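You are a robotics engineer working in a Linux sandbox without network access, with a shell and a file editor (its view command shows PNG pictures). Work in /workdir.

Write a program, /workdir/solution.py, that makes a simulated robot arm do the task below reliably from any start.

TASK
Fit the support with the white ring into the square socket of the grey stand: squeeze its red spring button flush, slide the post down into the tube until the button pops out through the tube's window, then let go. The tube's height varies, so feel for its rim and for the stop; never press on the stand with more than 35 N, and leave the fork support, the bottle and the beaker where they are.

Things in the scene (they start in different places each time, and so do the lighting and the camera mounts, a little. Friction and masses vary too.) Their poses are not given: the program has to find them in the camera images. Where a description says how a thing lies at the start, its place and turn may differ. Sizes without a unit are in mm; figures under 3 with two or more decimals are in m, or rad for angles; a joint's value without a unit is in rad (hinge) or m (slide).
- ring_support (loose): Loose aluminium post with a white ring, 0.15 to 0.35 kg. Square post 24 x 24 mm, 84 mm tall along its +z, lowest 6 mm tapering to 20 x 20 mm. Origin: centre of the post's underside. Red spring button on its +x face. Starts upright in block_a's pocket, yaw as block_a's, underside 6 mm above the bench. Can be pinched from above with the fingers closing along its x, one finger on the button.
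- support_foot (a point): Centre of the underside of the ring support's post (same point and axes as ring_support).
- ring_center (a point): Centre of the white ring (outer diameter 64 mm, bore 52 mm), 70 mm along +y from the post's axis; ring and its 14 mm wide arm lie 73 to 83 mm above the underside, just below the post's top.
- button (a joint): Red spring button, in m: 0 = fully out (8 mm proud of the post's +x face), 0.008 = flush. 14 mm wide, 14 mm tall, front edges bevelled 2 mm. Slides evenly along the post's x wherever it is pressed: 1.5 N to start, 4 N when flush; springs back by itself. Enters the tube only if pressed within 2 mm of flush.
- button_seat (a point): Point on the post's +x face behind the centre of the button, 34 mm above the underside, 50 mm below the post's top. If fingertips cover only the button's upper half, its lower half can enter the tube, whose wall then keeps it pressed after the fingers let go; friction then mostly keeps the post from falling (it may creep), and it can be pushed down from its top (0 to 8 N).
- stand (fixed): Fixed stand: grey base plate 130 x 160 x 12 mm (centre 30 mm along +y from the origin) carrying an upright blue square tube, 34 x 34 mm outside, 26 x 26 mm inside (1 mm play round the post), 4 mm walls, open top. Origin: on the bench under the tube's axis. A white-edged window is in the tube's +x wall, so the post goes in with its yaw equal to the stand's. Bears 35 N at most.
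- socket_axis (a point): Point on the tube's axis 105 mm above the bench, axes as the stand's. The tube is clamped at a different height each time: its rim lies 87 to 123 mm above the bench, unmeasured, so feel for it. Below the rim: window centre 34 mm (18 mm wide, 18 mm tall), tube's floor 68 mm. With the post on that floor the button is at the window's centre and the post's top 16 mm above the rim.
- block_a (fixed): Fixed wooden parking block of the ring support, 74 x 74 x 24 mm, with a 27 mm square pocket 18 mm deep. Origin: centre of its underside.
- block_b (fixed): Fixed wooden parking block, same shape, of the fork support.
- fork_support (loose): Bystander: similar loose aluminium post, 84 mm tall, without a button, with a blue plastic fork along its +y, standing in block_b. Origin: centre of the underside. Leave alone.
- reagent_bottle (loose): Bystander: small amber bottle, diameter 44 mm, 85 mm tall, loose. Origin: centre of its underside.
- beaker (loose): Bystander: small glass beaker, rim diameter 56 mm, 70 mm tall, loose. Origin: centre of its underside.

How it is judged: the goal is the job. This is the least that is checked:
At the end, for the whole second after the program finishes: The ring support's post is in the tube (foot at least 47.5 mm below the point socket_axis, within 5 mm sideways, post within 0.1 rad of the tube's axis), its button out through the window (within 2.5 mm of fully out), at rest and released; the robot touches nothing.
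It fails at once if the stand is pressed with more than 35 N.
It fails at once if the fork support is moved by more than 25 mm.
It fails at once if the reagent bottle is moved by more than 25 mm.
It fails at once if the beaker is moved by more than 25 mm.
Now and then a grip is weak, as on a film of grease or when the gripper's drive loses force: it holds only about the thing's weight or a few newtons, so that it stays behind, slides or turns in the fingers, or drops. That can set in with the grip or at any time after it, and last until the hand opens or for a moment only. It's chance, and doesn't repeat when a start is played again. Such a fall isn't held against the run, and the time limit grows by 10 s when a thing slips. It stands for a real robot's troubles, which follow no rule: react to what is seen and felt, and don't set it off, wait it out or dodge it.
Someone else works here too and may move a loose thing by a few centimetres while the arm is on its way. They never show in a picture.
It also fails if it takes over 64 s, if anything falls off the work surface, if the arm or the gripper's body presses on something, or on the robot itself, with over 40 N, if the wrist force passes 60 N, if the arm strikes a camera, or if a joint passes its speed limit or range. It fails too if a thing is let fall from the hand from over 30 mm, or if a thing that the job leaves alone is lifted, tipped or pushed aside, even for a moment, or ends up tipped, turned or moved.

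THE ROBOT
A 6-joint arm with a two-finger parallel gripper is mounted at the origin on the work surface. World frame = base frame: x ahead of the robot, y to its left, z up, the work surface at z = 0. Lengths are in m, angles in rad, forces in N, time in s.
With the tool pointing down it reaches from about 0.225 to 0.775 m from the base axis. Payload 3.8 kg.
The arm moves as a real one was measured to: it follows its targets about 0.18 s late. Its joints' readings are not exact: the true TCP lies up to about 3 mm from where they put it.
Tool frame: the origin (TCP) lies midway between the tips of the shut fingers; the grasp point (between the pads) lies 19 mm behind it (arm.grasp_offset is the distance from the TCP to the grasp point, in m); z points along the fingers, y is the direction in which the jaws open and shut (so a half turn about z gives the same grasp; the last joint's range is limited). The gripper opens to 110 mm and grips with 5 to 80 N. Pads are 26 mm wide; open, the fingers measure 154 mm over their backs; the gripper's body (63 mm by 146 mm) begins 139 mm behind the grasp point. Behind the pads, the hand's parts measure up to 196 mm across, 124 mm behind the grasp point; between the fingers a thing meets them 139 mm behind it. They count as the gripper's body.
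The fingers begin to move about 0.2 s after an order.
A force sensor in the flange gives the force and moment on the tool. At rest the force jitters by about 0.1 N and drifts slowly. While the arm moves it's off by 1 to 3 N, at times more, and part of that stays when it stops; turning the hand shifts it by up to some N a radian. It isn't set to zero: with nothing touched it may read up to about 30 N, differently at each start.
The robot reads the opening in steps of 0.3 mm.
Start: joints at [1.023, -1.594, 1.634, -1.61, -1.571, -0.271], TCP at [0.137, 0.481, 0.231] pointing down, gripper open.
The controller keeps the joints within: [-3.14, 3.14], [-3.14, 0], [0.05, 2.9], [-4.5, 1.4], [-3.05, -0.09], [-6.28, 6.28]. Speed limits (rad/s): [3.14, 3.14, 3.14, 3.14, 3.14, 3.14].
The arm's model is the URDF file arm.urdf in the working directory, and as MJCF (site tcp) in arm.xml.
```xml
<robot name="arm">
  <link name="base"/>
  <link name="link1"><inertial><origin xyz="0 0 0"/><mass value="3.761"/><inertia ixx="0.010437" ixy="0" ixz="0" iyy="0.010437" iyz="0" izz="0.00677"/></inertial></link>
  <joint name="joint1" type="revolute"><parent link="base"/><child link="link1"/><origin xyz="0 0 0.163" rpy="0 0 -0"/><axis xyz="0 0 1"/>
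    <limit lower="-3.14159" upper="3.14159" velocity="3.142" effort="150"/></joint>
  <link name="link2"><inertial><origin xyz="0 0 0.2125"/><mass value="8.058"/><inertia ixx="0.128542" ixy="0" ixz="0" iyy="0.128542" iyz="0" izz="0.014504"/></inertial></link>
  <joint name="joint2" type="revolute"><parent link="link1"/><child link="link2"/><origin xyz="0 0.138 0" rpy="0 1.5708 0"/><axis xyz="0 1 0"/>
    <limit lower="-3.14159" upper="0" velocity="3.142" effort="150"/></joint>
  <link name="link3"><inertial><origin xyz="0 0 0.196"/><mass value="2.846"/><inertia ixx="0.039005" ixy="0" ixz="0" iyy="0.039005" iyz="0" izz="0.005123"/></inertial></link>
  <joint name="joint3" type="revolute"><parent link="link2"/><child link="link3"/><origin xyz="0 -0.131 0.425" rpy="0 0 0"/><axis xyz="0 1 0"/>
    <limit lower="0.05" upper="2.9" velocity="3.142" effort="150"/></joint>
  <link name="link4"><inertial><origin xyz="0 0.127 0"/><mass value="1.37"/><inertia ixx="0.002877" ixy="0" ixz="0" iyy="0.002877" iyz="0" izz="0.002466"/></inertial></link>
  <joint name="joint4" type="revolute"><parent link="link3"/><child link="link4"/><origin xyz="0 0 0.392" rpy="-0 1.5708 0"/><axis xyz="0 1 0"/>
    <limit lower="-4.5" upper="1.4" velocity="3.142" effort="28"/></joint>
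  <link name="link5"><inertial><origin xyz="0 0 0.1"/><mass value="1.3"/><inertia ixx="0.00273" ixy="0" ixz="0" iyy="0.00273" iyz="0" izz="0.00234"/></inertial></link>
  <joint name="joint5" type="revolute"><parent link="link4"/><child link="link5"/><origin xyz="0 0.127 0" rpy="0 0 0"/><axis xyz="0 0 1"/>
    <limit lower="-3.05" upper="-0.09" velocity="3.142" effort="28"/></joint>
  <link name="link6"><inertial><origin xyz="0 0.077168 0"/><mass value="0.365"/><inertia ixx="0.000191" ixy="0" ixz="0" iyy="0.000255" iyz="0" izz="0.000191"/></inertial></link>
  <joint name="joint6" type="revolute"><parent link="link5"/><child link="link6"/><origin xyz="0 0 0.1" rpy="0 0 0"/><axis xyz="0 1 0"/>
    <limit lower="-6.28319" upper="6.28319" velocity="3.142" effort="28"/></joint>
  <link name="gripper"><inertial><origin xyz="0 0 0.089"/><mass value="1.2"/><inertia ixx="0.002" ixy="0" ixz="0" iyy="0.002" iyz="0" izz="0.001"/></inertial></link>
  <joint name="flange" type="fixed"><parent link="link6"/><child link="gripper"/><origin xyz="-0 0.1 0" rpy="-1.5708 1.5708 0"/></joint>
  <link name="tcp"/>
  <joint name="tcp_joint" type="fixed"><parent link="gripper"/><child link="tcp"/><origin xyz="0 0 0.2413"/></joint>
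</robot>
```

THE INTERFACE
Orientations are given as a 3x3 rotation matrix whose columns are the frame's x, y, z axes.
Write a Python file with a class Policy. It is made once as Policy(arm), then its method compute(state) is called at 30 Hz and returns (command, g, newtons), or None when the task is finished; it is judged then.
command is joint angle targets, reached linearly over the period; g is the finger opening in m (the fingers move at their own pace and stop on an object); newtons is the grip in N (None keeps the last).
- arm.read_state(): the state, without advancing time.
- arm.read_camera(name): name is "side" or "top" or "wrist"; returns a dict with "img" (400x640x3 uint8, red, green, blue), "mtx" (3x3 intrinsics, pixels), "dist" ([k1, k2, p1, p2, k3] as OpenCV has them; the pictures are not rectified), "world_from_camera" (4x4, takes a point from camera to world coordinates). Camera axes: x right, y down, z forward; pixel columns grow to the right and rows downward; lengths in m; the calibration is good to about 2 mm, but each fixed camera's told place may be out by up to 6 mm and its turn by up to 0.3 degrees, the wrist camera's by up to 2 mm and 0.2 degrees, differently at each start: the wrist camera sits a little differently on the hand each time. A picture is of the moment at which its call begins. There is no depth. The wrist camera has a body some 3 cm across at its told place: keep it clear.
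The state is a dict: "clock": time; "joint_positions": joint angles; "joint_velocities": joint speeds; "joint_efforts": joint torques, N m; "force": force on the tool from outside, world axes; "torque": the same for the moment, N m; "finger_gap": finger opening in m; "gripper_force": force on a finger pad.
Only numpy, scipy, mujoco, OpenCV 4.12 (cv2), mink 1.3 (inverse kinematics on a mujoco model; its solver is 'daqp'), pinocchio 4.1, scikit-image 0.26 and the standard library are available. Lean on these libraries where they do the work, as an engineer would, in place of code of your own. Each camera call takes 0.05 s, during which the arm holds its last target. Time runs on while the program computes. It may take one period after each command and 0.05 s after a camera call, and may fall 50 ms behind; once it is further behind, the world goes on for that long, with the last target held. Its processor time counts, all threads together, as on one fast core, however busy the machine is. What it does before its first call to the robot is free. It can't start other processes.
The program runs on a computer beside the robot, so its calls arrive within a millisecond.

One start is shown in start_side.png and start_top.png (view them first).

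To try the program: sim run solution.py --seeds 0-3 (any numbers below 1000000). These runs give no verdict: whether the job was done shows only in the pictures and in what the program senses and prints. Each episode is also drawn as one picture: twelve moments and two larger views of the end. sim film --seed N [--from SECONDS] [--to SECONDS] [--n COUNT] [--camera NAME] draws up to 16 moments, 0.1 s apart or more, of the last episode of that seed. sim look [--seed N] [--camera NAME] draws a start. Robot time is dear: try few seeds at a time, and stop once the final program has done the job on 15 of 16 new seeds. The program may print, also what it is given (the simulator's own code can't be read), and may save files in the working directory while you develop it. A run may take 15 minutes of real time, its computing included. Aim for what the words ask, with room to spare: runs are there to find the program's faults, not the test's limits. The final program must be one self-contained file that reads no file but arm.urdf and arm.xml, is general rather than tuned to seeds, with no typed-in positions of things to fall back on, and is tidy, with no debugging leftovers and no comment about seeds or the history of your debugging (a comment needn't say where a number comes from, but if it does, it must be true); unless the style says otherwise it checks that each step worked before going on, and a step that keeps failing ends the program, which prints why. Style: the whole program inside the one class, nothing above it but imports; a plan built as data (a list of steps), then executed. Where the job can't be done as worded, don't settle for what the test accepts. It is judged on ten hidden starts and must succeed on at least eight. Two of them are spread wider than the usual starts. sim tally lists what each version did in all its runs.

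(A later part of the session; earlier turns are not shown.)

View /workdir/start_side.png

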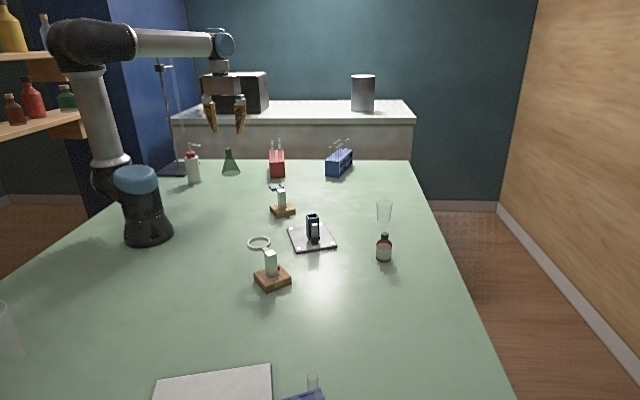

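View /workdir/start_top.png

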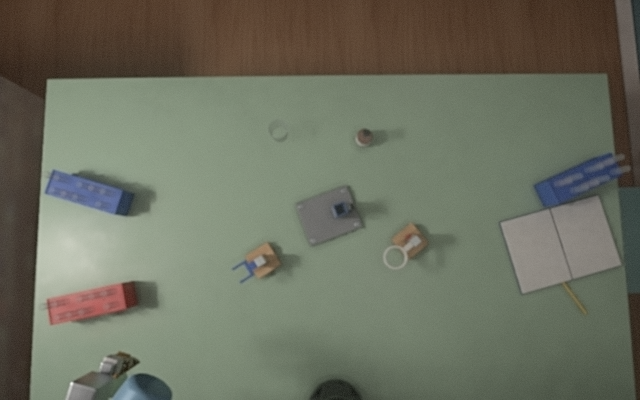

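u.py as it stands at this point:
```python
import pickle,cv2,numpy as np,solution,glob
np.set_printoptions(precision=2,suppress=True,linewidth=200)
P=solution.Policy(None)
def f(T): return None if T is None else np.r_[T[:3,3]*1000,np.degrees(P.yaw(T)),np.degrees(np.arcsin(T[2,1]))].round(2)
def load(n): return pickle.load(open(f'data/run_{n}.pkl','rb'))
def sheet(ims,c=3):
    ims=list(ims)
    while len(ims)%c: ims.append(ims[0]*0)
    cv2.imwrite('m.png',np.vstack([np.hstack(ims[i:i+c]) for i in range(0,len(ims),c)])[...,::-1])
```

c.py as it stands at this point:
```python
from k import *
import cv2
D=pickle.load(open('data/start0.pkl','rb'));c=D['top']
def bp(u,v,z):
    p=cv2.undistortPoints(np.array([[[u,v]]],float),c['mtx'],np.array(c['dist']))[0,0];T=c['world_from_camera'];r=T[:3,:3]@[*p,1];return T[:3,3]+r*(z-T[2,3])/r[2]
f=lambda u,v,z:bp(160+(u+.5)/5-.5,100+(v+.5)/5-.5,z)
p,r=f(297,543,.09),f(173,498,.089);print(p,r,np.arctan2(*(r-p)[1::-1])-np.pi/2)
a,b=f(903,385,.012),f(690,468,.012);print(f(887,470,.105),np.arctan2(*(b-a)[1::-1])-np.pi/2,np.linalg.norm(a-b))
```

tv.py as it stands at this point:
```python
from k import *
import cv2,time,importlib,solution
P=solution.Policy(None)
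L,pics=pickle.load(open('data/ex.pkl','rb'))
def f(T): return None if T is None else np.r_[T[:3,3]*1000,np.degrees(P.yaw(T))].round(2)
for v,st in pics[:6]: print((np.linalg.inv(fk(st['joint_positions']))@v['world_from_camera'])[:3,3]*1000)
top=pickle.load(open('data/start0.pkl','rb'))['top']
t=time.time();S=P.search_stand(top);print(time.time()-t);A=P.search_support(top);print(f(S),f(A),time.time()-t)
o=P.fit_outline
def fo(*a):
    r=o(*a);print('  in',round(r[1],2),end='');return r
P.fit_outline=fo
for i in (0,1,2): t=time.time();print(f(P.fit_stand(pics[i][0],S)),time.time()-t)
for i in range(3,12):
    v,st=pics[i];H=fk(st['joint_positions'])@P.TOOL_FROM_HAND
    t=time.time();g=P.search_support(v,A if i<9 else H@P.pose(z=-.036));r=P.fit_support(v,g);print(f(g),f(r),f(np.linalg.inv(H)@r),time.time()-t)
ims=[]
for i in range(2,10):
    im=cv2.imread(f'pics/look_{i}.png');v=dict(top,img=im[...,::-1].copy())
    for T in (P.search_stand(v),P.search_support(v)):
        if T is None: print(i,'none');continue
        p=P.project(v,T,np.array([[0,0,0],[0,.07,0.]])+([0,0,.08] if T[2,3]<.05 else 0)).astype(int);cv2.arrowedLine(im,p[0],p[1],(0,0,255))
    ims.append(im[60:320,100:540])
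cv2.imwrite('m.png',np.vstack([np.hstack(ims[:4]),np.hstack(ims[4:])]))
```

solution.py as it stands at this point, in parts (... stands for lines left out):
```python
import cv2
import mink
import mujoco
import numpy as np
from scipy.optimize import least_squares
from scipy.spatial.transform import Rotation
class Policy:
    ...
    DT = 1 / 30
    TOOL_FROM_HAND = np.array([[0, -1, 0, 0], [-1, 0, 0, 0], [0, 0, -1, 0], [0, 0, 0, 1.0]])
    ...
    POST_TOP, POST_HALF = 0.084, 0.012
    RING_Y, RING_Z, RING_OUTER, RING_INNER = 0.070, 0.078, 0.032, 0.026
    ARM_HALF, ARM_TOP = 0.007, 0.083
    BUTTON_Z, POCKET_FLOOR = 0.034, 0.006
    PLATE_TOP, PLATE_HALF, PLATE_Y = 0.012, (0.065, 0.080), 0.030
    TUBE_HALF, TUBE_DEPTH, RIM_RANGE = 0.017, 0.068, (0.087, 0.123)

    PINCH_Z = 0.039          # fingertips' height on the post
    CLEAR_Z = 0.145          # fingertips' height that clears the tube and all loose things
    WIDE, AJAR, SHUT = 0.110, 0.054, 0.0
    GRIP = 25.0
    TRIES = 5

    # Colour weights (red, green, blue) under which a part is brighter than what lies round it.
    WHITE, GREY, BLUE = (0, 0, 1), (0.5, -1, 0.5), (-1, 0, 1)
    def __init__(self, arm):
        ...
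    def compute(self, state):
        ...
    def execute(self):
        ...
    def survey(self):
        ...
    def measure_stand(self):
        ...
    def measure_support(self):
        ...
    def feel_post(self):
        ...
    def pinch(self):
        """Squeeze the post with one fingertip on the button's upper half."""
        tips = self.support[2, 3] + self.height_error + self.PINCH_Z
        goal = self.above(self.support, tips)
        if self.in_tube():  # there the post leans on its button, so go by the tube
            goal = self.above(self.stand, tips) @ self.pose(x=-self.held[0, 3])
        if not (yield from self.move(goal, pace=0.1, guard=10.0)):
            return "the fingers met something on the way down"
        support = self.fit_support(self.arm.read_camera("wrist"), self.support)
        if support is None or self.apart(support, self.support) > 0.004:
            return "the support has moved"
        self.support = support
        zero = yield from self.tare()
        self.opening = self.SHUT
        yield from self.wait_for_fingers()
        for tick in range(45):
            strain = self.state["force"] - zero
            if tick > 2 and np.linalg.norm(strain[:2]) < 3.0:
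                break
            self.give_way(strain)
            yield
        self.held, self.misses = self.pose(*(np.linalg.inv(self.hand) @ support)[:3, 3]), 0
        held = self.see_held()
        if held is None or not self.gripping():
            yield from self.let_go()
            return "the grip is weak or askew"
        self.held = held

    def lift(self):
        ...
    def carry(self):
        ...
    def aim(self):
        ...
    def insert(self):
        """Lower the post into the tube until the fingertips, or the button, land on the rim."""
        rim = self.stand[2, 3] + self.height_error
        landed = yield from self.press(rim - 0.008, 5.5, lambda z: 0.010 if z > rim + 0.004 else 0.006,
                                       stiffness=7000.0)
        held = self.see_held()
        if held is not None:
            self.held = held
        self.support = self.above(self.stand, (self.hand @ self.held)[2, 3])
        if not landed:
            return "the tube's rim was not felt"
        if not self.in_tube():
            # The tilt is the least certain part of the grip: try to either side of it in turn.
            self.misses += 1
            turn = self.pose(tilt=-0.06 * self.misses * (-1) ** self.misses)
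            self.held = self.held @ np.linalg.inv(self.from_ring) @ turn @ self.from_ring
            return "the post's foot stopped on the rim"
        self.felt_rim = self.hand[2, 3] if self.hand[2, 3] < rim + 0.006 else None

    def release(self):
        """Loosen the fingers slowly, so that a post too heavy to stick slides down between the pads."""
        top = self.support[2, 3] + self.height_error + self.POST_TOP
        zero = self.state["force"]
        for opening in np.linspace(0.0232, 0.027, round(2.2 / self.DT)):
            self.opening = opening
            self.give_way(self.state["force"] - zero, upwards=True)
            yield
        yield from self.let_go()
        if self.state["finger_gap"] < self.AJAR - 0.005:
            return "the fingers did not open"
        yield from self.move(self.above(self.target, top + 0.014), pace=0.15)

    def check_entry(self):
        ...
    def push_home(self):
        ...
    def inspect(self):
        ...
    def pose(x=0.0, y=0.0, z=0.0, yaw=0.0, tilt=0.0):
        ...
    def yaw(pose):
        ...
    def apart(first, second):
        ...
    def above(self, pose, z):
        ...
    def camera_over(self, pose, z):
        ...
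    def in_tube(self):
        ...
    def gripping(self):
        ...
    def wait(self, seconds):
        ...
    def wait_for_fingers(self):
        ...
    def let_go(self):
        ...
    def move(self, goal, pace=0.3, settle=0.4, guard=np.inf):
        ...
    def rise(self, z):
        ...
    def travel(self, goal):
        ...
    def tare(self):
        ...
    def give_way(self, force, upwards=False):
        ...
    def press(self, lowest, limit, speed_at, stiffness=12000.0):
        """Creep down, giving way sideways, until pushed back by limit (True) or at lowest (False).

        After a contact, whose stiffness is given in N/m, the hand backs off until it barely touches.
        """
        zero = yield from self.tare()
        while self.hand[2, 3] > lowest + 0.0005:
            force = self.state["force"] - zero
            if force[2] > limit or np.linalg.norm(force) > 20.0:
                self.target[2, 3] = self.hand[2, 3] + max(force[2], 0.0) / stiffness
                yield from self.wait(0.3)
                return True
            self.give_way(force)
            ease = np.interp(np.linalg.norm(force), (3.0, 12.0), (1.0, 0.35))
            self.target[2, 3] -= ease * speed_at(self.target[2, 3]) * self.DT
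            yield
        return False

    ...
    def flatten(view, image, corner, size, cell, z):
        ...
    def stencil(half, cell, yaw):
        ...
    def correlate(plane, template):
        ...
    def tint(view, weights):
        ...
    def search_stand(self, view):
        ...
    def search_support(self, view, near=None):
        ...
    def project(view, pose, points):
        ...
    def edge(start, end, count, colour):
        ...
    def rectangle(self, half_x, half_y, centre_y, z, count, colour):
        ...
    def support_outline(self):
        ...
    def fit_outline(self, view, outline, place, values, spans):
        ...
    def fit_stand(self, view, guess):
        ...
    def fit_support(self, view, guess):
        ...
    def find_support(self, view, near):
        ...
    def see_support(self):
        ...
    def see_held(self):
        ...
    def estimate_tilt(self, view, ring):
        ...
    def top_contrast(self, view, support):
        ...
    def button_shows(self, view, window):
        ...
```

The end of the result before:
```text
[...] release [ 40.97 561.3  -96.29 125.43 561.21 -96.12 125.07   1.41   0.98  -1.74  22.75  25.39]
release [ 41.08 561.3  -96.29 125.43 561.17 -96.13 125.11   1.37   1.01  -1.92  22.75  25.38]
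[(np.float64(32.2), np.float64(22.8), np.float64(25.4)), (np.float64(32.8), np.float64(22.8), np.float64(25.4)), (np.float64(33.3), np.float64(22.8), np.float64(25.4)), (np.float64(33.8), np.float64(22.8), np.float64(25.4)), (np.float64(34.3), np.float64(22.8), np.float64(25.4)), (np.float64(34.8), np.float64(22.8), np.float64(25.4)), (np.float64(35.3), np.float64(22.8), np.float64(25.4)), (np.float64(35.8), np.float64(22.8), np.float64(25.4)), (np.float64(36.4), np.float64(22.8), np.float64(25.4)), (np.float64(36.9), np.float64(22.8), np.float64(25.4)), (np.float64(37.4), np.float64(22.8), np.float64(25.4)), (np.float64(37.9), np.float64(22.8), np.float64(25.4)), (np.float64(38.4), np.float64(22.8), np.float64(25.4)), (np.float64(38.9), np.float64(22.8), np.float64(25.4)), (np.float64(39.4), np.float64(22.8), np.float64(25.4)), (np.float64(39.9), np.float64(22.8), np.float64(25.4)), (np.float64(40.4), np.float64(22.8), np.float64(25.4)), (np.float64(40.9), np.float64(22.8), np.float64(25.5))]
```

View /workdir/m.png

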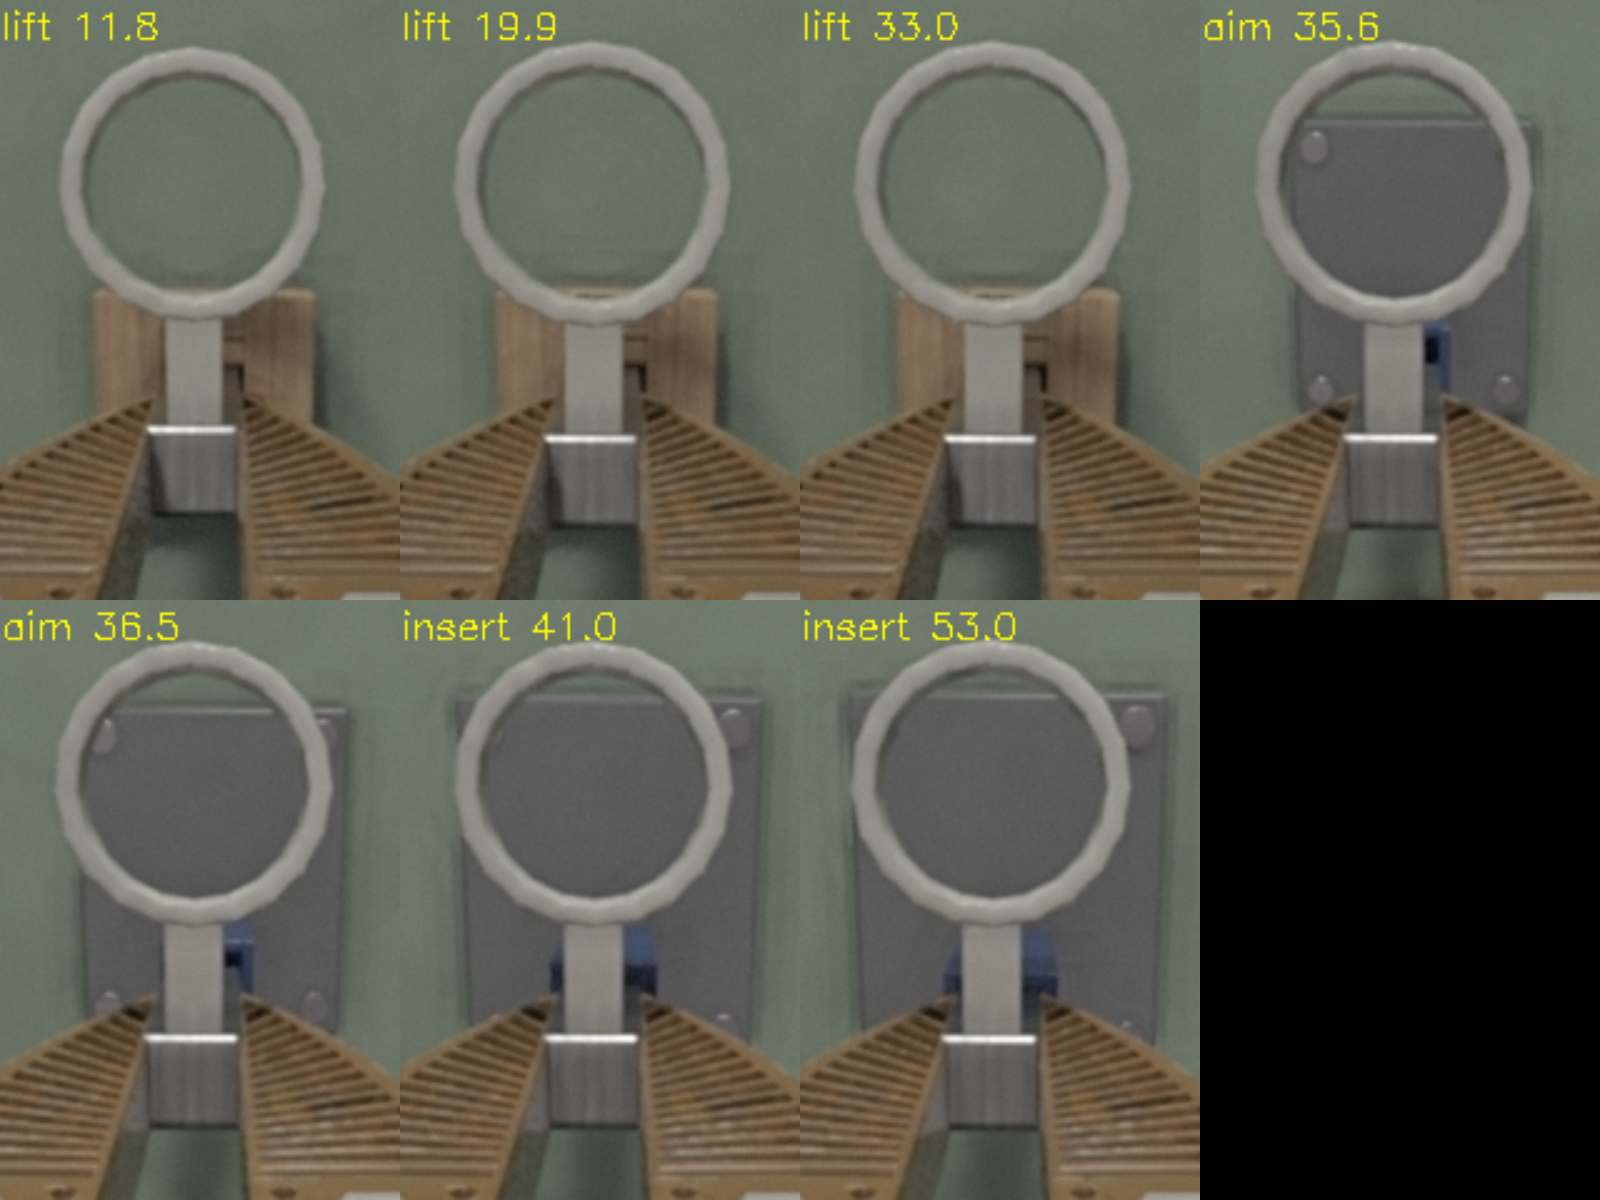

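```bash
cd /workdir; python - <<'E'
s=open('solution.py').read()
def rep(a,b):
    global s
    assert s.count(a)==1,(s.count(a),a); s=s.replace(a,b)
rep("PINCH_Z = 0.039 ","PINCH_Z = 0.0385")
rep("""        zero = yield from self.tare()
        self.opening = self.SHUT
        yield from self.wait_for_fingers()
""","""        zero = yield from self.tare()
        for opening in np.linspace(0.044, 0.022, round(0.7 / self.DT)):  # slowly, or the button slips under the tip
            self.opening = opening
            yield
        self.opening = self.SHUT
        yield from self.wait(0.3)
""")
rep("""        for opening in np.linspace(0.0232, 0.027, round(2.2 / self.DT)):""","""        seconds = 0.5 if self.felt_rim is None else 2.2  # a post resting on its button cannot slide far
        for opening in np.linspace(0.0232, 0.027, round(seconds / self.DT)):""")
rep("rim - 0.008, 5.5,","rim - 0.008, 6.0,");rep("stiffness=7000.0","stiffness=9000.0")
open('solution.py','w').write(s)
E
python mkdev.py; sim run dev.py --seeds 11-18 | grep -v "drawn\|printed"
```

```text
seed 11: ran (34.67 s, 0.05 s of it while the program computed)
  peaks (forces smoothed over 0.04 s; joint_speed as a share of its limit): {'wrist_N': 14.38, 'joint_speed': 0.66}
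     0.0 survey ([464.0, -338.0, 105.0, -30.0, 0.0], [534.9, 149.6, 6.0, -21.0, 0.0]) F [0. 0. 0.] 
     4.9 measure stand [469.3, -345.5, 91.4, -26.8, 0.0] F [2. 3. 3.] 
     7.8 measure support [542.1, 144.4, 5.9, -20.7, 0.0] F [2. 4. 2.] 
     10.9 feel post 0.6 F [1. 1. 5.] 
     13.4 pinch ([0.3, 0.1, -39.0, 0.0, 0.0], 22.8) F [2. 1. 4.] 
     14.1 lift ([0.4, 0.2, -39.5, 0.0, 0.0], 22.8) F [1. 1. 5.] 
     17.2 carry  F [2. 3. 1.] 
     18.8 aim ([0.3, 0.1, -38.8, 0.0, 0.0], 22.8) F [1. 1. 2.] 
     24.4 insert (91.3, [469.2, -345.5, 91.3, -26.8, 0.0], [0.2, 0.0, -38.2, 0.0, 0.0]) F [2. 1. 8.] 
     28.2 release  F [3. 2. 5.] 
     28.2 check entry [470.7, -346.2, 24.6, -26.6, 0.0] F [0. 0. 0.] 
     31.9 push home [470.7, -346.2, 23.4, -26.6, 0.0] F [ 4.  3. 15.] 
     33.3 inspect  F [1. 2. 1.] 
    Done: the post is on the stop and the button shows in the window.
    data/run_226050720.pkl
seed 12: ran (31.89 s, 0.06 s of it while the program computed)
  peaks (forces smoothed over 0.04 s; joint_speed as a share of its limit): {'wrist_N': 14.08, 'joint_speed': 0.36}
     0.0 survey ([468.0, 266.0, 105.0, -18.0, 0.0], [645.6, -130.4, 6.0, -14.0, 0.0]) F [0. 0. 0.] 
     2.7 measure stand [466.9, 266.5, 96.1, -18.9, 0.0] F [3. 3. 2.] 
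     5.0 measure support [646.5, -135.1, 8.4, -12.4, 0.0] F [2. 2. 2.] 
     8.5 feel post -2.0 F [1. 1. 5.] 
     11.0 pinch ([-0.6, 0.2, -36.5, 0.0, 0.0], 22.8) F [2. 1. 5.] 
     11.7 lift ([-0.5, 0.2, -36.8, 0.0, 0.0], 22.8) F [1. 1. 7.] 
     14.7 carry  F [2. 4. 2.] 
     16.3 aim ([-0.6, 0.1, -36.4, 0.0, 0.0], 22.8) F [1. 1. 1.] 
     21.7 insert (94.6, [467.5, 266.2, 94.6, -18.9, 0.0], [-0.5, 0.1, -36.2, 0.0, 0.0]) F [1. 2. 8.] 
     25.5 release  F [3. 1. 6.] 
     25.5 check entry [466.9, 266.4, 30.3, -19.4, 0.0] F [0. 0. 0.] 
     29.2 push home [466.9, 266.4, 29.5, -19.4, 0.0] F [ 1.  1. 15.] 
     30.5 inspect  F [1. 2. 1.] 
    Done: the post is on the stop and the button shows in the window.
    data/run_226049040.pkl
seed 13: ran (40.93 s, 0.05 s of it while the program computed)
  peaks (forces smoothed over 0.04 s; joint_speed as a share of its limit): {'wrist_N': 13.09, 'joint_speed': 0.32}
     0.0 survey ([548.0, 306.0, 105.0, -18.0, 0.0], [461.1, 78.8, 6.0, -29.0, 0.0]) F [0. 0. 0.] 
     2.8 measure stand [546.0, 304.2, 92.6, -14.9, 0.0] F [2. 2. 2.] 
     4.5 measure support [458.5, 73.1, 8.8, -28.4, 0.0] F [2. 2. 2.] 
     8.1 feel post -2.1 F [1. 1. 7.] 
     10.5 pinch ([0.8, 0.1, -36.7, 0.0, 0.0], 23.4) F [2. 1. 3.] 
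     11.2 lift ([0.8, 0.1, -38.5, 0.0, 0.0], 22.8) F [2. 1. 6.] 
     13.7 carry  F [1. 3. 2.] 
     15.2 aim ([0.7, 0.0, -38.6, 0.0, 0.0], 22.8) F [1. 1. 2.] 
     19.1 insert (0.0, [545.2, 304.3, 105.6, -14.9, -0.0], [0.8, 0.0, -38.4, 0.0, 0.0]) F [ 2.  1. 10.] 
     21.1 release  F [1. 1. 2.] 
     21.1 check entry [540.7, 306.0, 64.1, -14.8, 0.0] F [0. 0. 0.] the button rests on the rim
    21.1 s: 'check entry' failed (the button rests on the rim); back to 'measure support'
     22.0 measure support [540.6, 306.0, 63.9, -15.0, 0.0] F [0. 0. 1.] 
     25.4 feel post -1.1 F [1. 1. 5.] 
     27.9 pinch ([0.9, 0.1, -36.7, 0.0, 0.0], 22.8) F [3. 1. 2.] 
     27.9 lift ([0.9, 0.1, -36.7, 0.0, 0.0], 22.8) F [0. 0. 0.] 
     27.9 carry  F [0. 0. 0.] 
     27.9 aim ([0.9, 0.1, -36.7, 0.0, 0.0], 22.8) F [0. 0. 0.] 
     30.2 insert (89.4, [545.2, 304.4, 89.4, -14.9, 0.0], [0.8, 0.1, -36.7, 0.0, 0.0]) F [1. 0. 8.] 
     34.0 release  F [4. 1. 8.] 
     34.0 check entry [546.4, 303.9, 26.3, -14.4, 0.0] F [0. 0. 0.] 
     38.2 push home [546.4, 303.9, 23.7, -14.4, 0.0] F [ 2.  1. 14.] 
     39.6 inspect  F [1. 2. 1.] 
    Done: the post is on the stop and the button shows in the window.
    data/run_226057054.pkl
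seed 14: ran (31.82 s, 0.05 s of it while the program computed)
  peaks (forces smoothed over 0.04 s; joint_speed as a share of its limit): {'wrist_N': 13.88, 'joint_speed': 0.52}
     0.0 survey ([636.0, 46.0, 105.0, 18.0, 0.0], [483.8, 297.5, 6.0, -1.0, 0.0]) F [0. 0. 0.] 
     3.5 measure stand [639.2, 40.2, 120.3, 16.1, 0.0] F [2. 3. 2.] 
     5.8 measure support [488.3, 288.9, 7.8, 0.1, 0.0] F [2. 3. 2.] 
     9.2 feel post -1.3 F [1. 1. 5.] 
     11.7 pinch ([0.0, 0.1, -37.6, 0.0, 0.0], 22.8) F [2. 1. 5.] 
     12.3 lift ([0.0, 0.0, -37.8, 0.0, 0.0], 22.8) F [2. 1. 7.] 
     15.1 carry  F [2. 3. 2.] 
     16.7 aim ([0.1, 0.1, -37.5, 0.0, 0.0], 22.8) F [1. 1. 2.] 
     22.1 insert (120.0, [639.4, 40.3, 120.0, 16.1, 0.0], [0.1, 0.1, -37.3, 0.0, 0.0]) F [3. 1. 8.] 
     25.8 release  F [3. 1. 5.] 
     25.9 check entry [640.3, 40.7, 54.6, 15.2, 0.0] F [0. 0. 0.] 
     29.5 push home [640.3, 40.7, 54.0, 15.2, 0.0] F [ 3.  1. 15.] 
     30.5 inspect  F [2. 2. 1.] 
    Done: the post is on the stop and the button shows in the window.
    data/run_226049332.pkl
seed 15: ran (33.32 s, 0.05 s of it while the program computed)
  peaks (forces smoothed over 0.04 s; joint_speed as a share of its limit): {'wrist_N': 13.81, 'joint_speed': 0.52}
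     0.0 survey ([572.0, -242.0, 105.0, -24.0, 0.0], [441.8, 197.1, 6.0, -26.0, 0.0]) F [0. 0. 0.] 
     4.0 measure stand [569.9, -247.2, 116.6, -25.9, 0.0] F [2. 3. 3.] 
     6.7 measure support [440.6, 192.8, 8.4, -25.9, 0.0] F [3. 2. 3.] 
     10.2 feel post -1.7 F [1. 1. 6.] 
     12.6 pinch ([-2.5, 0.3, -36.8, 0.0, 0.0], 22.8) F [3. 2. 2.] 
     13.3 lift ([-2.5, 0.3, -36.9, 0.0, 0.0], 22.8) F [1. 1. 4.] 
     16.5 carry  F [4. 4. 3.] 
     18.1 aim ([-2.5, 0.3, -36.7, 0.0, 0.0], 22.8) F [1. 1. 2.] 
     23.6 insert (115.4, [572.1, -248.5, 115.4, -25.9, 0.0], [-2.5, 0.3, -36.3, 0.0, 0.0]) F [2. 2. 8.] 
     27.3 release  F [4. 2. 5.] 
     27.4 check entry [571.0, -248.0, 51.0, -26.0, 0.0] F [0. 0. 0.] 
     31.0 push home [571.0, -248.0, 50.0, -26.0, 0.0] F [ 4.  2. 15.] 
     32.0 inspect  F [1. 2. 1.] 
    Done: the post is on the stop and the button shows in the window.
    data/run_226071740.pkl
seed 16: ran (32.3 s, 0.05 s of it while the program computed)
  peaks (forces smoothed over 0.04 s; joint_speed as a share of its limit): {'wrist_N': 13.95, 'joint_speed': 0.62}
     0.0 survey ([596.0, 342.0, 105.0, -12.0, 0.0], [517.0, 83.0, 36.0, 45.0, 0.0]) F [0. 0. 0.] 
     3.7 measure stand [599.7, 349.5, 109.4, -10.2, 0.0] F [2. 2. 2.] 
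     5.4 measure support [523.9, 87.3, 8.0, 45.0, 0.0] F [5. 4. 1.] 
     8.9 feel post -1.5 F [1. 1. 6.] 
     11.4 pinch ([-0.6, 0.6, -36.8, 0.0, 0.0], 22.8) F [1. 2. 3.] 
     12.1 lift ([-0.6, 0.6, -37.2, 0.0, 0.0], 22.8) F [1. 1. 6.] 
     14.9 carry  F [4. 5. 2.] 
     16.5 aim ([-0.6, 0.9, -36.8, 0.0, 0.0], 22.8) F [1. 1. 1.] 
     22.1 insert (107.5, [600.2, 348.4, 107.5, -10.2, -0.0], [-0.6, 0.8, -36.4, 0.0, 0.0]) F [2. 1. 7.] 
     25.8 release  F [3. 1. 4.] 
     25.9 check entry [600.7, 348.8, 42.9, -10.8, 0.0] F [0. 0. 0.] 
     29.6 push home [600.7, 348.8, 41.7, -10.8, 0.0] F [ 3.  1. 15.] 
     30.9 inspect  F [1. 2. 1.] 
    Done: the post is on the stop and the button shows in the window.
    data/run_226071459.pkl
seed 17: ran (33.24 s, 0.06 s of it while the program computed)
  peaks (forces smoothed over 0.04 s; joint_speed as a share of its limit): {'wrist_N': 13.51, 'joint_speed': 0.54}
     0.0 survey ([540.0, -198.0, 105.0, -12.0, 0.0], [542.4, 155.2, 6.0, 4.0, 0.0]) F [0. 0. 0.] 
     4.7 measure stand [546.5, -206.7, 117.9, -8.9, 0.0] F [2. 3. 2.] 
     7.1 measure support [549.7, 148.0, 8.2, 4.2, 0.0] F [2. 3. 2.] 
     10.6 feel post -1.7 F [1. 1. 5.] 
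     13.1 pinch ([-0.7, 0.1, -36.9, 0.0, 0.0], 22.8) F [2. 1. 5.] 
     13.7 lift ([-0.8, 0.1, -37.1, 0.0, 0.0], 22.8) F [1. 1. 7.] 
     16.7 carry  F [3. 3. 2.] 
     18.3 aim ([-0.7, 0.2, -37.0, 0.0, 0.0], 22.8) F [1. 1. 1.] 
     23.6 insert (117.8, [547.4, -207.0, 117.8, -8.9, 0.0], [-0.7, 0.2, -36.8, 0.0, 0.0]) F [3. 1. 8.] 
     27.3 release  F [3. 2. 5.] 
     27.4 check entry [547.0, -206.8, 52.4, -7.9, 0.0] F [0. 0. 0.] 
     31.0 push home [547.0, -206.8, 52.3, -7.9, 0.0] F [ 1.  1. 15.] 
     31.9 inspect  F [2. 2. 1.] 
    Done: the post is on the stop and the button shows in the window.
    data/run_226072695.pkl
seed 18: ran (34.94 s, 0.06 s of it while the program computed)
  peaks (forces smoothed over 0.04 s; joint_speed as a share of its limit): {'wrist_N': 14.74, 'joint_speed': 0.67}
     0.0 survey ([436.0, -286.0, 105.0, -24.0, 0.0], [501.2, 242.6, 6.0, 22.0, 0.0]) F [0. 0. 0.] 
     4.8 measure stand [432.4, -297.5, 107.3, -24.1, 0.0] F [2. 2. 3.] 
     7.8 measure support [502.3, 236.7, 8.1, 21.5, 0.0] F [3. 5. 2.] 
     11.2 feel post -1.6 F [1. 1. 6.] 
     13.7 pinch ([-0.0, 0.2, -36.7, 0.0, 0.0], 22.8) F [3. 1. 5.] 
     14.4 lift ([-0.1, 0.2, -37.0, 0.0, 0.0], 22.8) F [2. 1. 6.] 
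     17.8 carry  F [3. 4. 3.] 
     19.4 aim ([-0.1, 0.6, -36.8, 0.0, 0.0], 22.8) F [1. 2. 2.] 
     24.8 insert (106.7, [432.6, -298.0, 106.7, -24.1, 0.0], [-0.1, 0.4, -35.8, 0.0, 0.0]) F [3. 2. 8.] 
     28.5 release  F [4. 2. 4.] 
     28.6 check entry [433.7, -298.0, 42.6, -24.0, 0.0] F [0. 0. 0.] 
     32.3 push home [433.7, -298.0, 41.0, -24.0, 0.0] F [ 3.  2. 16.] 
     33.6 inspect  F [1. 1. 1.] 
    Done: the post is on the stop and the button shows in the window.
    data/run_226079423.pkl
8 run
```

```bash
cd /workdir; for s in $(seq 100 147); do sim look --seed $s --camera top; done | sed 's/picture: //' > looks.txt; cat > tm.py <<'E'
from u import *
top=pickle.load(open('data/start0.pkl','rb'))['top']
oc=P.correlate;ims=[]
for fn in open('looks.txt').read().split()+[f'pics/look_{i}.png' for i in range(2,10)]:
    im=cv2.imread(fn);v=dict(top,img=im[...,::-1].copy());maps=[]
    def c(a,b): r=oc(a,b);maps.append(r);return r
    P.correlate=c
    A=P.search_support(v);m=np.max(maps,0);y,x=np.unravel_index(m.argmax(),m.shape);b=m.max();m[max(y-25,0):y+25,max(x-25,0):x+25]=0
    maps.clear();S=P.search_stand(v);g=np.max(maps,0);y,x=np.unravel_index(g.argmax(),g.shape);gb=g.max();g[max(y-25,0):y+25,max(x-25,0):x+25]=0
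    print(fn[-8:],'ring %.2f %.2f plate %.2f %.2f'%(b,m.max(),gb,g.max()),f(A),f(S))
    for T in (S,A):
        if T is None: continue
        p=P.project(v,T,np.array([[0,0,0],[0,.07,0.]])+([0,0,.08] if T is A else 0)).astype(int);cv2.arrowedLine(im,p[0],p[1],(0,0,255),2)
    ims.append(cv2.resize(im[90:310,130:510,::-1],None,fx=.8,fy=.8))
sheet(ims[:48],6)
E
python tm.py
```

View /workdir/m.png

```text
k_10.png ring 0.73 0.32 plate 0.95 0.56 [ 427.44 -119.96    6.      2.      0.  ] [656. 194. 105. -24.   0.]
k_11.png ring 0.85 0.33 plate 0.96 0.63 [597.32  12.88   6.     6.     0.  ] [488. 206. 105.   0.   0.]
k_12.png ring 0.81 0.30 plate 0.89 0.62 [463.25 184.29   6.    13.     0.  ] [636. -62. 105. -12.   0.]
k_13.png ring 0.77 0.30 plate 0.96 0.58 [ 561.88 -285.11    6.    -15.      0.  ] [568. 354. 105.  12.   0.]
k_14.png ring 0.78 0.37 plate 0.96 0.57 [553.56 346.72  36.   -20.     0.  ] [ 540. -294.  105.  -24.    0.]
k_15.png ring 0.83 0.37 plate 0.96 0.60 [ 568.97 -176.98    6.     -7.      0.  ] [672.  54. 105.  -6.   0.]
k_16.png ring 0.80 0.37 plate 0.94 0.69 [ 651.06 -150.78   36.    -20.      0.  ] [616. 146. 105.  -6.   0.]
k_17.png ring 0.80 0.35 plate 0.95 0.57 [626.44 113.78   6.    29.     0.  ] [452. 174. 105.   6.   0.]
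k_18.png ring 0.80 0.38 plate 0.96 0.70 [492.09 -59.36   6.    32.     0.  ] [624. 190. 105. -12.   0.]
k_19.png ring 0.84 0.35 plate 1.00 0.95 [437.62 -72.33   6.    -4.     0.  ] [624. 354. 105. -12.   0.]
k_20.png ring 0.79 0.34 plate 0.95 0.57 [ 496.34 -249.9    36.     -3.      0.  ] [556. 322. 105.  -6.   0.]
k_21.png ring 0.78 0.34 plate 1.00 0.91 [ 417.38 -317.33    6.      4.      0.  ] [580. 190. 105.   6.   0.]
k_22.png ring 0.84 0.35 plate 0.96 0.56 [607.84 163.56  36.   -10.     0.  ] [484. -94. 105. -30.   0.]
k_23.png ring 0.72 0.33 plate 0.96 0.57 [600.5 180.5  36.  -45.    0. ] [532. -82. 105.   0.   0.]
k_24.png ring 0.80 0.33 plate 0.96 0.58 [ 447.79 -168.69   36.     19.      0.  ] [672. -90. 105.   6.   0.]
k_25.png ring 0.87 0.40 plate 0.96 0.60 [421.75 174.29  36.   -13.     0.  ] [ 596. -114.  105.   12.    0.]
k_26.png ring 0.85 0.31 plate 0.95 0.61 [655.   57.5  36.   -0.    0. ] [476. 174. 105.  18.   0.]
k_27.png ring 0.80 0.36 plate 0.96 0.78 [513.78  42.6   36.   -22.     0.  ] [ 616. -202.  105.  -12.    0.]
k_28.png ring 0.73 0.37 plate 0.96 0.57 [699.05 -44.4    6.    39.     0.  ] [ 572. -322.  105.  -18.    0.]
k_29.png ring 0.77 0.32 plate 0.96 0.66 [ 580.86 -200.53   36.    -34.      0.  ] [500. -34. 105. -24.   0.]
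k_30.png ring 0.76 0.35 plate 0.96 0.59 [555.42 -48.44   6.   -25.     0.  ] [ 492. -302.  105.    6.    0.]
k_31.png ring 0.84 0.33 plate 0.95 0.60 [503.9  130.27   6.    -5.     0.  ] [ 476. -278.  105.    0.    0.]
k_32.png ring 0.77 0.28 plate 0.95 0.60 [ 525.42 -283.44    6.    -25.      0.  ] [684. 206. 105. -18.   0.]
k_33.png ring 0.84 0.40 plate 0.96 0.69 [632.76 -31.82   6.    -8.     0.  ] [ 440. -210.  105.  -18.    0.]
k_34.png ring 0.85 0.32 plate 1.00 0.95 [ 628.84 -107.4    36.     -3.      0.  ] [644.  86. 105.   6.   0.]
k_35.png ring 0.80 0.41 plate 0.96 0.60 [ 565.95 -176.64    6.      9.      0.  ] [480.  78. 105. -18.   0.]
k_36.png ring 0.82 0.37 plate 1.00 0.96 [622.16 248.56   6.    10.     0.  ] [ 484. -270.  105.   24.    0.]
k_37.png ring 0.78 0.42 plate 0.96 0.58 [ 565.47 -289.44    6.     17.      0.  ] [508. 334. 105.  18.   0.]
k_38.png ring 0.76 0.33 plate 0.95 0.56 [ 482.05 -235.97    6.     12.      0.  ] [468. 342. 105. -12.   0.]
k_39.png ring 0.78 0.37 plate 0.96 0.55 [ 616.22 -172.4     6.     22.      0.  ] [644.  18. 105.  18.   0.]
k_40.png ring 0.84 0.35 plate 0.95 0.72 [540.62 264.89   6.    15.     0.  ] [ 516. -226.  105.  -12.    0.]
k_41.png ring 0.81 0.29 plate 0.96 0.58 [ 431.64 -128.71    6.    -11.      0.  ] [620. 322. 105. -24.   0.]
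k_42.png ring 0.79 0.35 plate 0.96 0.61 [ 475.29 -233.69    6.     19.      0.  ] [600. 214. 105.  18.   0.]
k_43.png ring 0.78 0.38 plate 1.00 0.96 [ 574.82 -262.12    6.      6.      0.  ] [508. -82. 105.   0.   0.]
k_44.png ring 0.84 0.37 plate 0.96 0.56 [508.25  24.29   6.    13.     0.  ] [ 484. -322.  105.   12.    0.]
k_45.png ring 0.85 0.34 plate 0.96 0.57 [441.64 241.29   6.   -11.     0.  ] [604. 102. 105.  24.   0.]
k_46.png ring 0.82 0.36 plate 1.00 0.95 [ 496.34 -217.4     6.     -3.      0.  ] [548. -30. 105. -12.   0.]
k_47.png ring 0.80 0.30 plate 1.00 0.95 [415.42 164.06   6.   -25.     0.  ] [ 556. -342.  105.    0.    0.]
k_48.png ring 0.78 0.38 plate 0.96 0.56 [530.41 -36.86   6.   -32.     0.  ] [524. 166. 105.  18.   0.]
k_49.png ring 0.81 0.46 plate 0.95 0.68 [524.05 -74.14   6.    -9.     0.  ] [ 584. -274.  105.  -30.    0.]
k_50.png ring 0.86 0.33 plate 0.95 0.59 [560.71 305.21  36.   -16.     0.  ] [ 440. -214.  105.  -18.    0.]
k_51.png ring 0.74 0.31 plate 0.96 0.62 [ 591.36 -294.13   36.    -36.      0.  ] [700. -94. 105. -24.   0.]
k_52.png ring 0.83 0.35 plate 0.96 0.60 [455.87 353.43   6.   -18.     0.  ] [ 620. -214.  105.   18.    0.]
k_53.png ring 0.78 0.32 plate 0.96 0.91 [601.81 134.58  66.   -26.     0.  ] [ 692. -118.  105.    6.    0.]
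k_54.png ring 0.84 0.33 plate 0.97 0.89 [519.05 128.36   6.    -9.     0.  ] [628. -14. 105. -24.   0.]
k_55.png ring 0.77 0.37 plate 0.96 0.58 [ 455.12 -334.83    6.     -4.      0.  ] [496.  34. 105. -18.   0.]
k_56.png ring 0.88 0.33 plate 0.96 0.63 [435.18 150.38  36.    -6.     0.  ] [636.  74. 105. -12.   0.]
k_57.png ring 0.75 0.43 plate 0.96 0.58 [587.65 148.06   6.   -23.     0.  ] [ 604. -282.  105.   -6.    0.]
ok_2.png ring 0.75 0.34 plate 0.96 0.56 [549.03 313.55   6.   -24.     0.  ] [580. -10. 105.  24.   0.]
ok_3.png ring 0.78 0.43 plate 0.95 0.59 [622.5   -3.12   6.   -30.     0.  ] [ 596. -190.  105.  -30.    0.]
ok_4.png ring 0.82 0.39 plate 0.96 0.58 [599.53 143.06   6.   -17.     0.  ] [ 572. -106.  105.    0.    0.]
ok_5.png ring 0.83 0.45 plate 0.96 0.64 [685.57 -20.42   6.   -14.     0.  ] [ 596. -298.  105.  -30.    0.]
ok_6.png ring 0.76 0.29 plate 0.97 0.56 [ 511.06 -123.72    6.    -29.      0.  ] [428. 310. 105. -12.   0.]
ok_7.png ring 0.71 0.32 plate 0.96 0.57 [ 487.5 -262.5    6.    -0.     0. ] [588. 294. 105. -12.   0.]
ok_8.png ring 0.84 0.30 plate 0.96 0.69 [488.07 -20.42   6.   -14.     0.  ] [648. 210. 105. -18.   0.]
ok_9.png ring 0.85 0.35 plate 0.96 0.58 [518.36 298.79  36.    11.     0.  ] [408. -62. 105.  12.   0.]
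```

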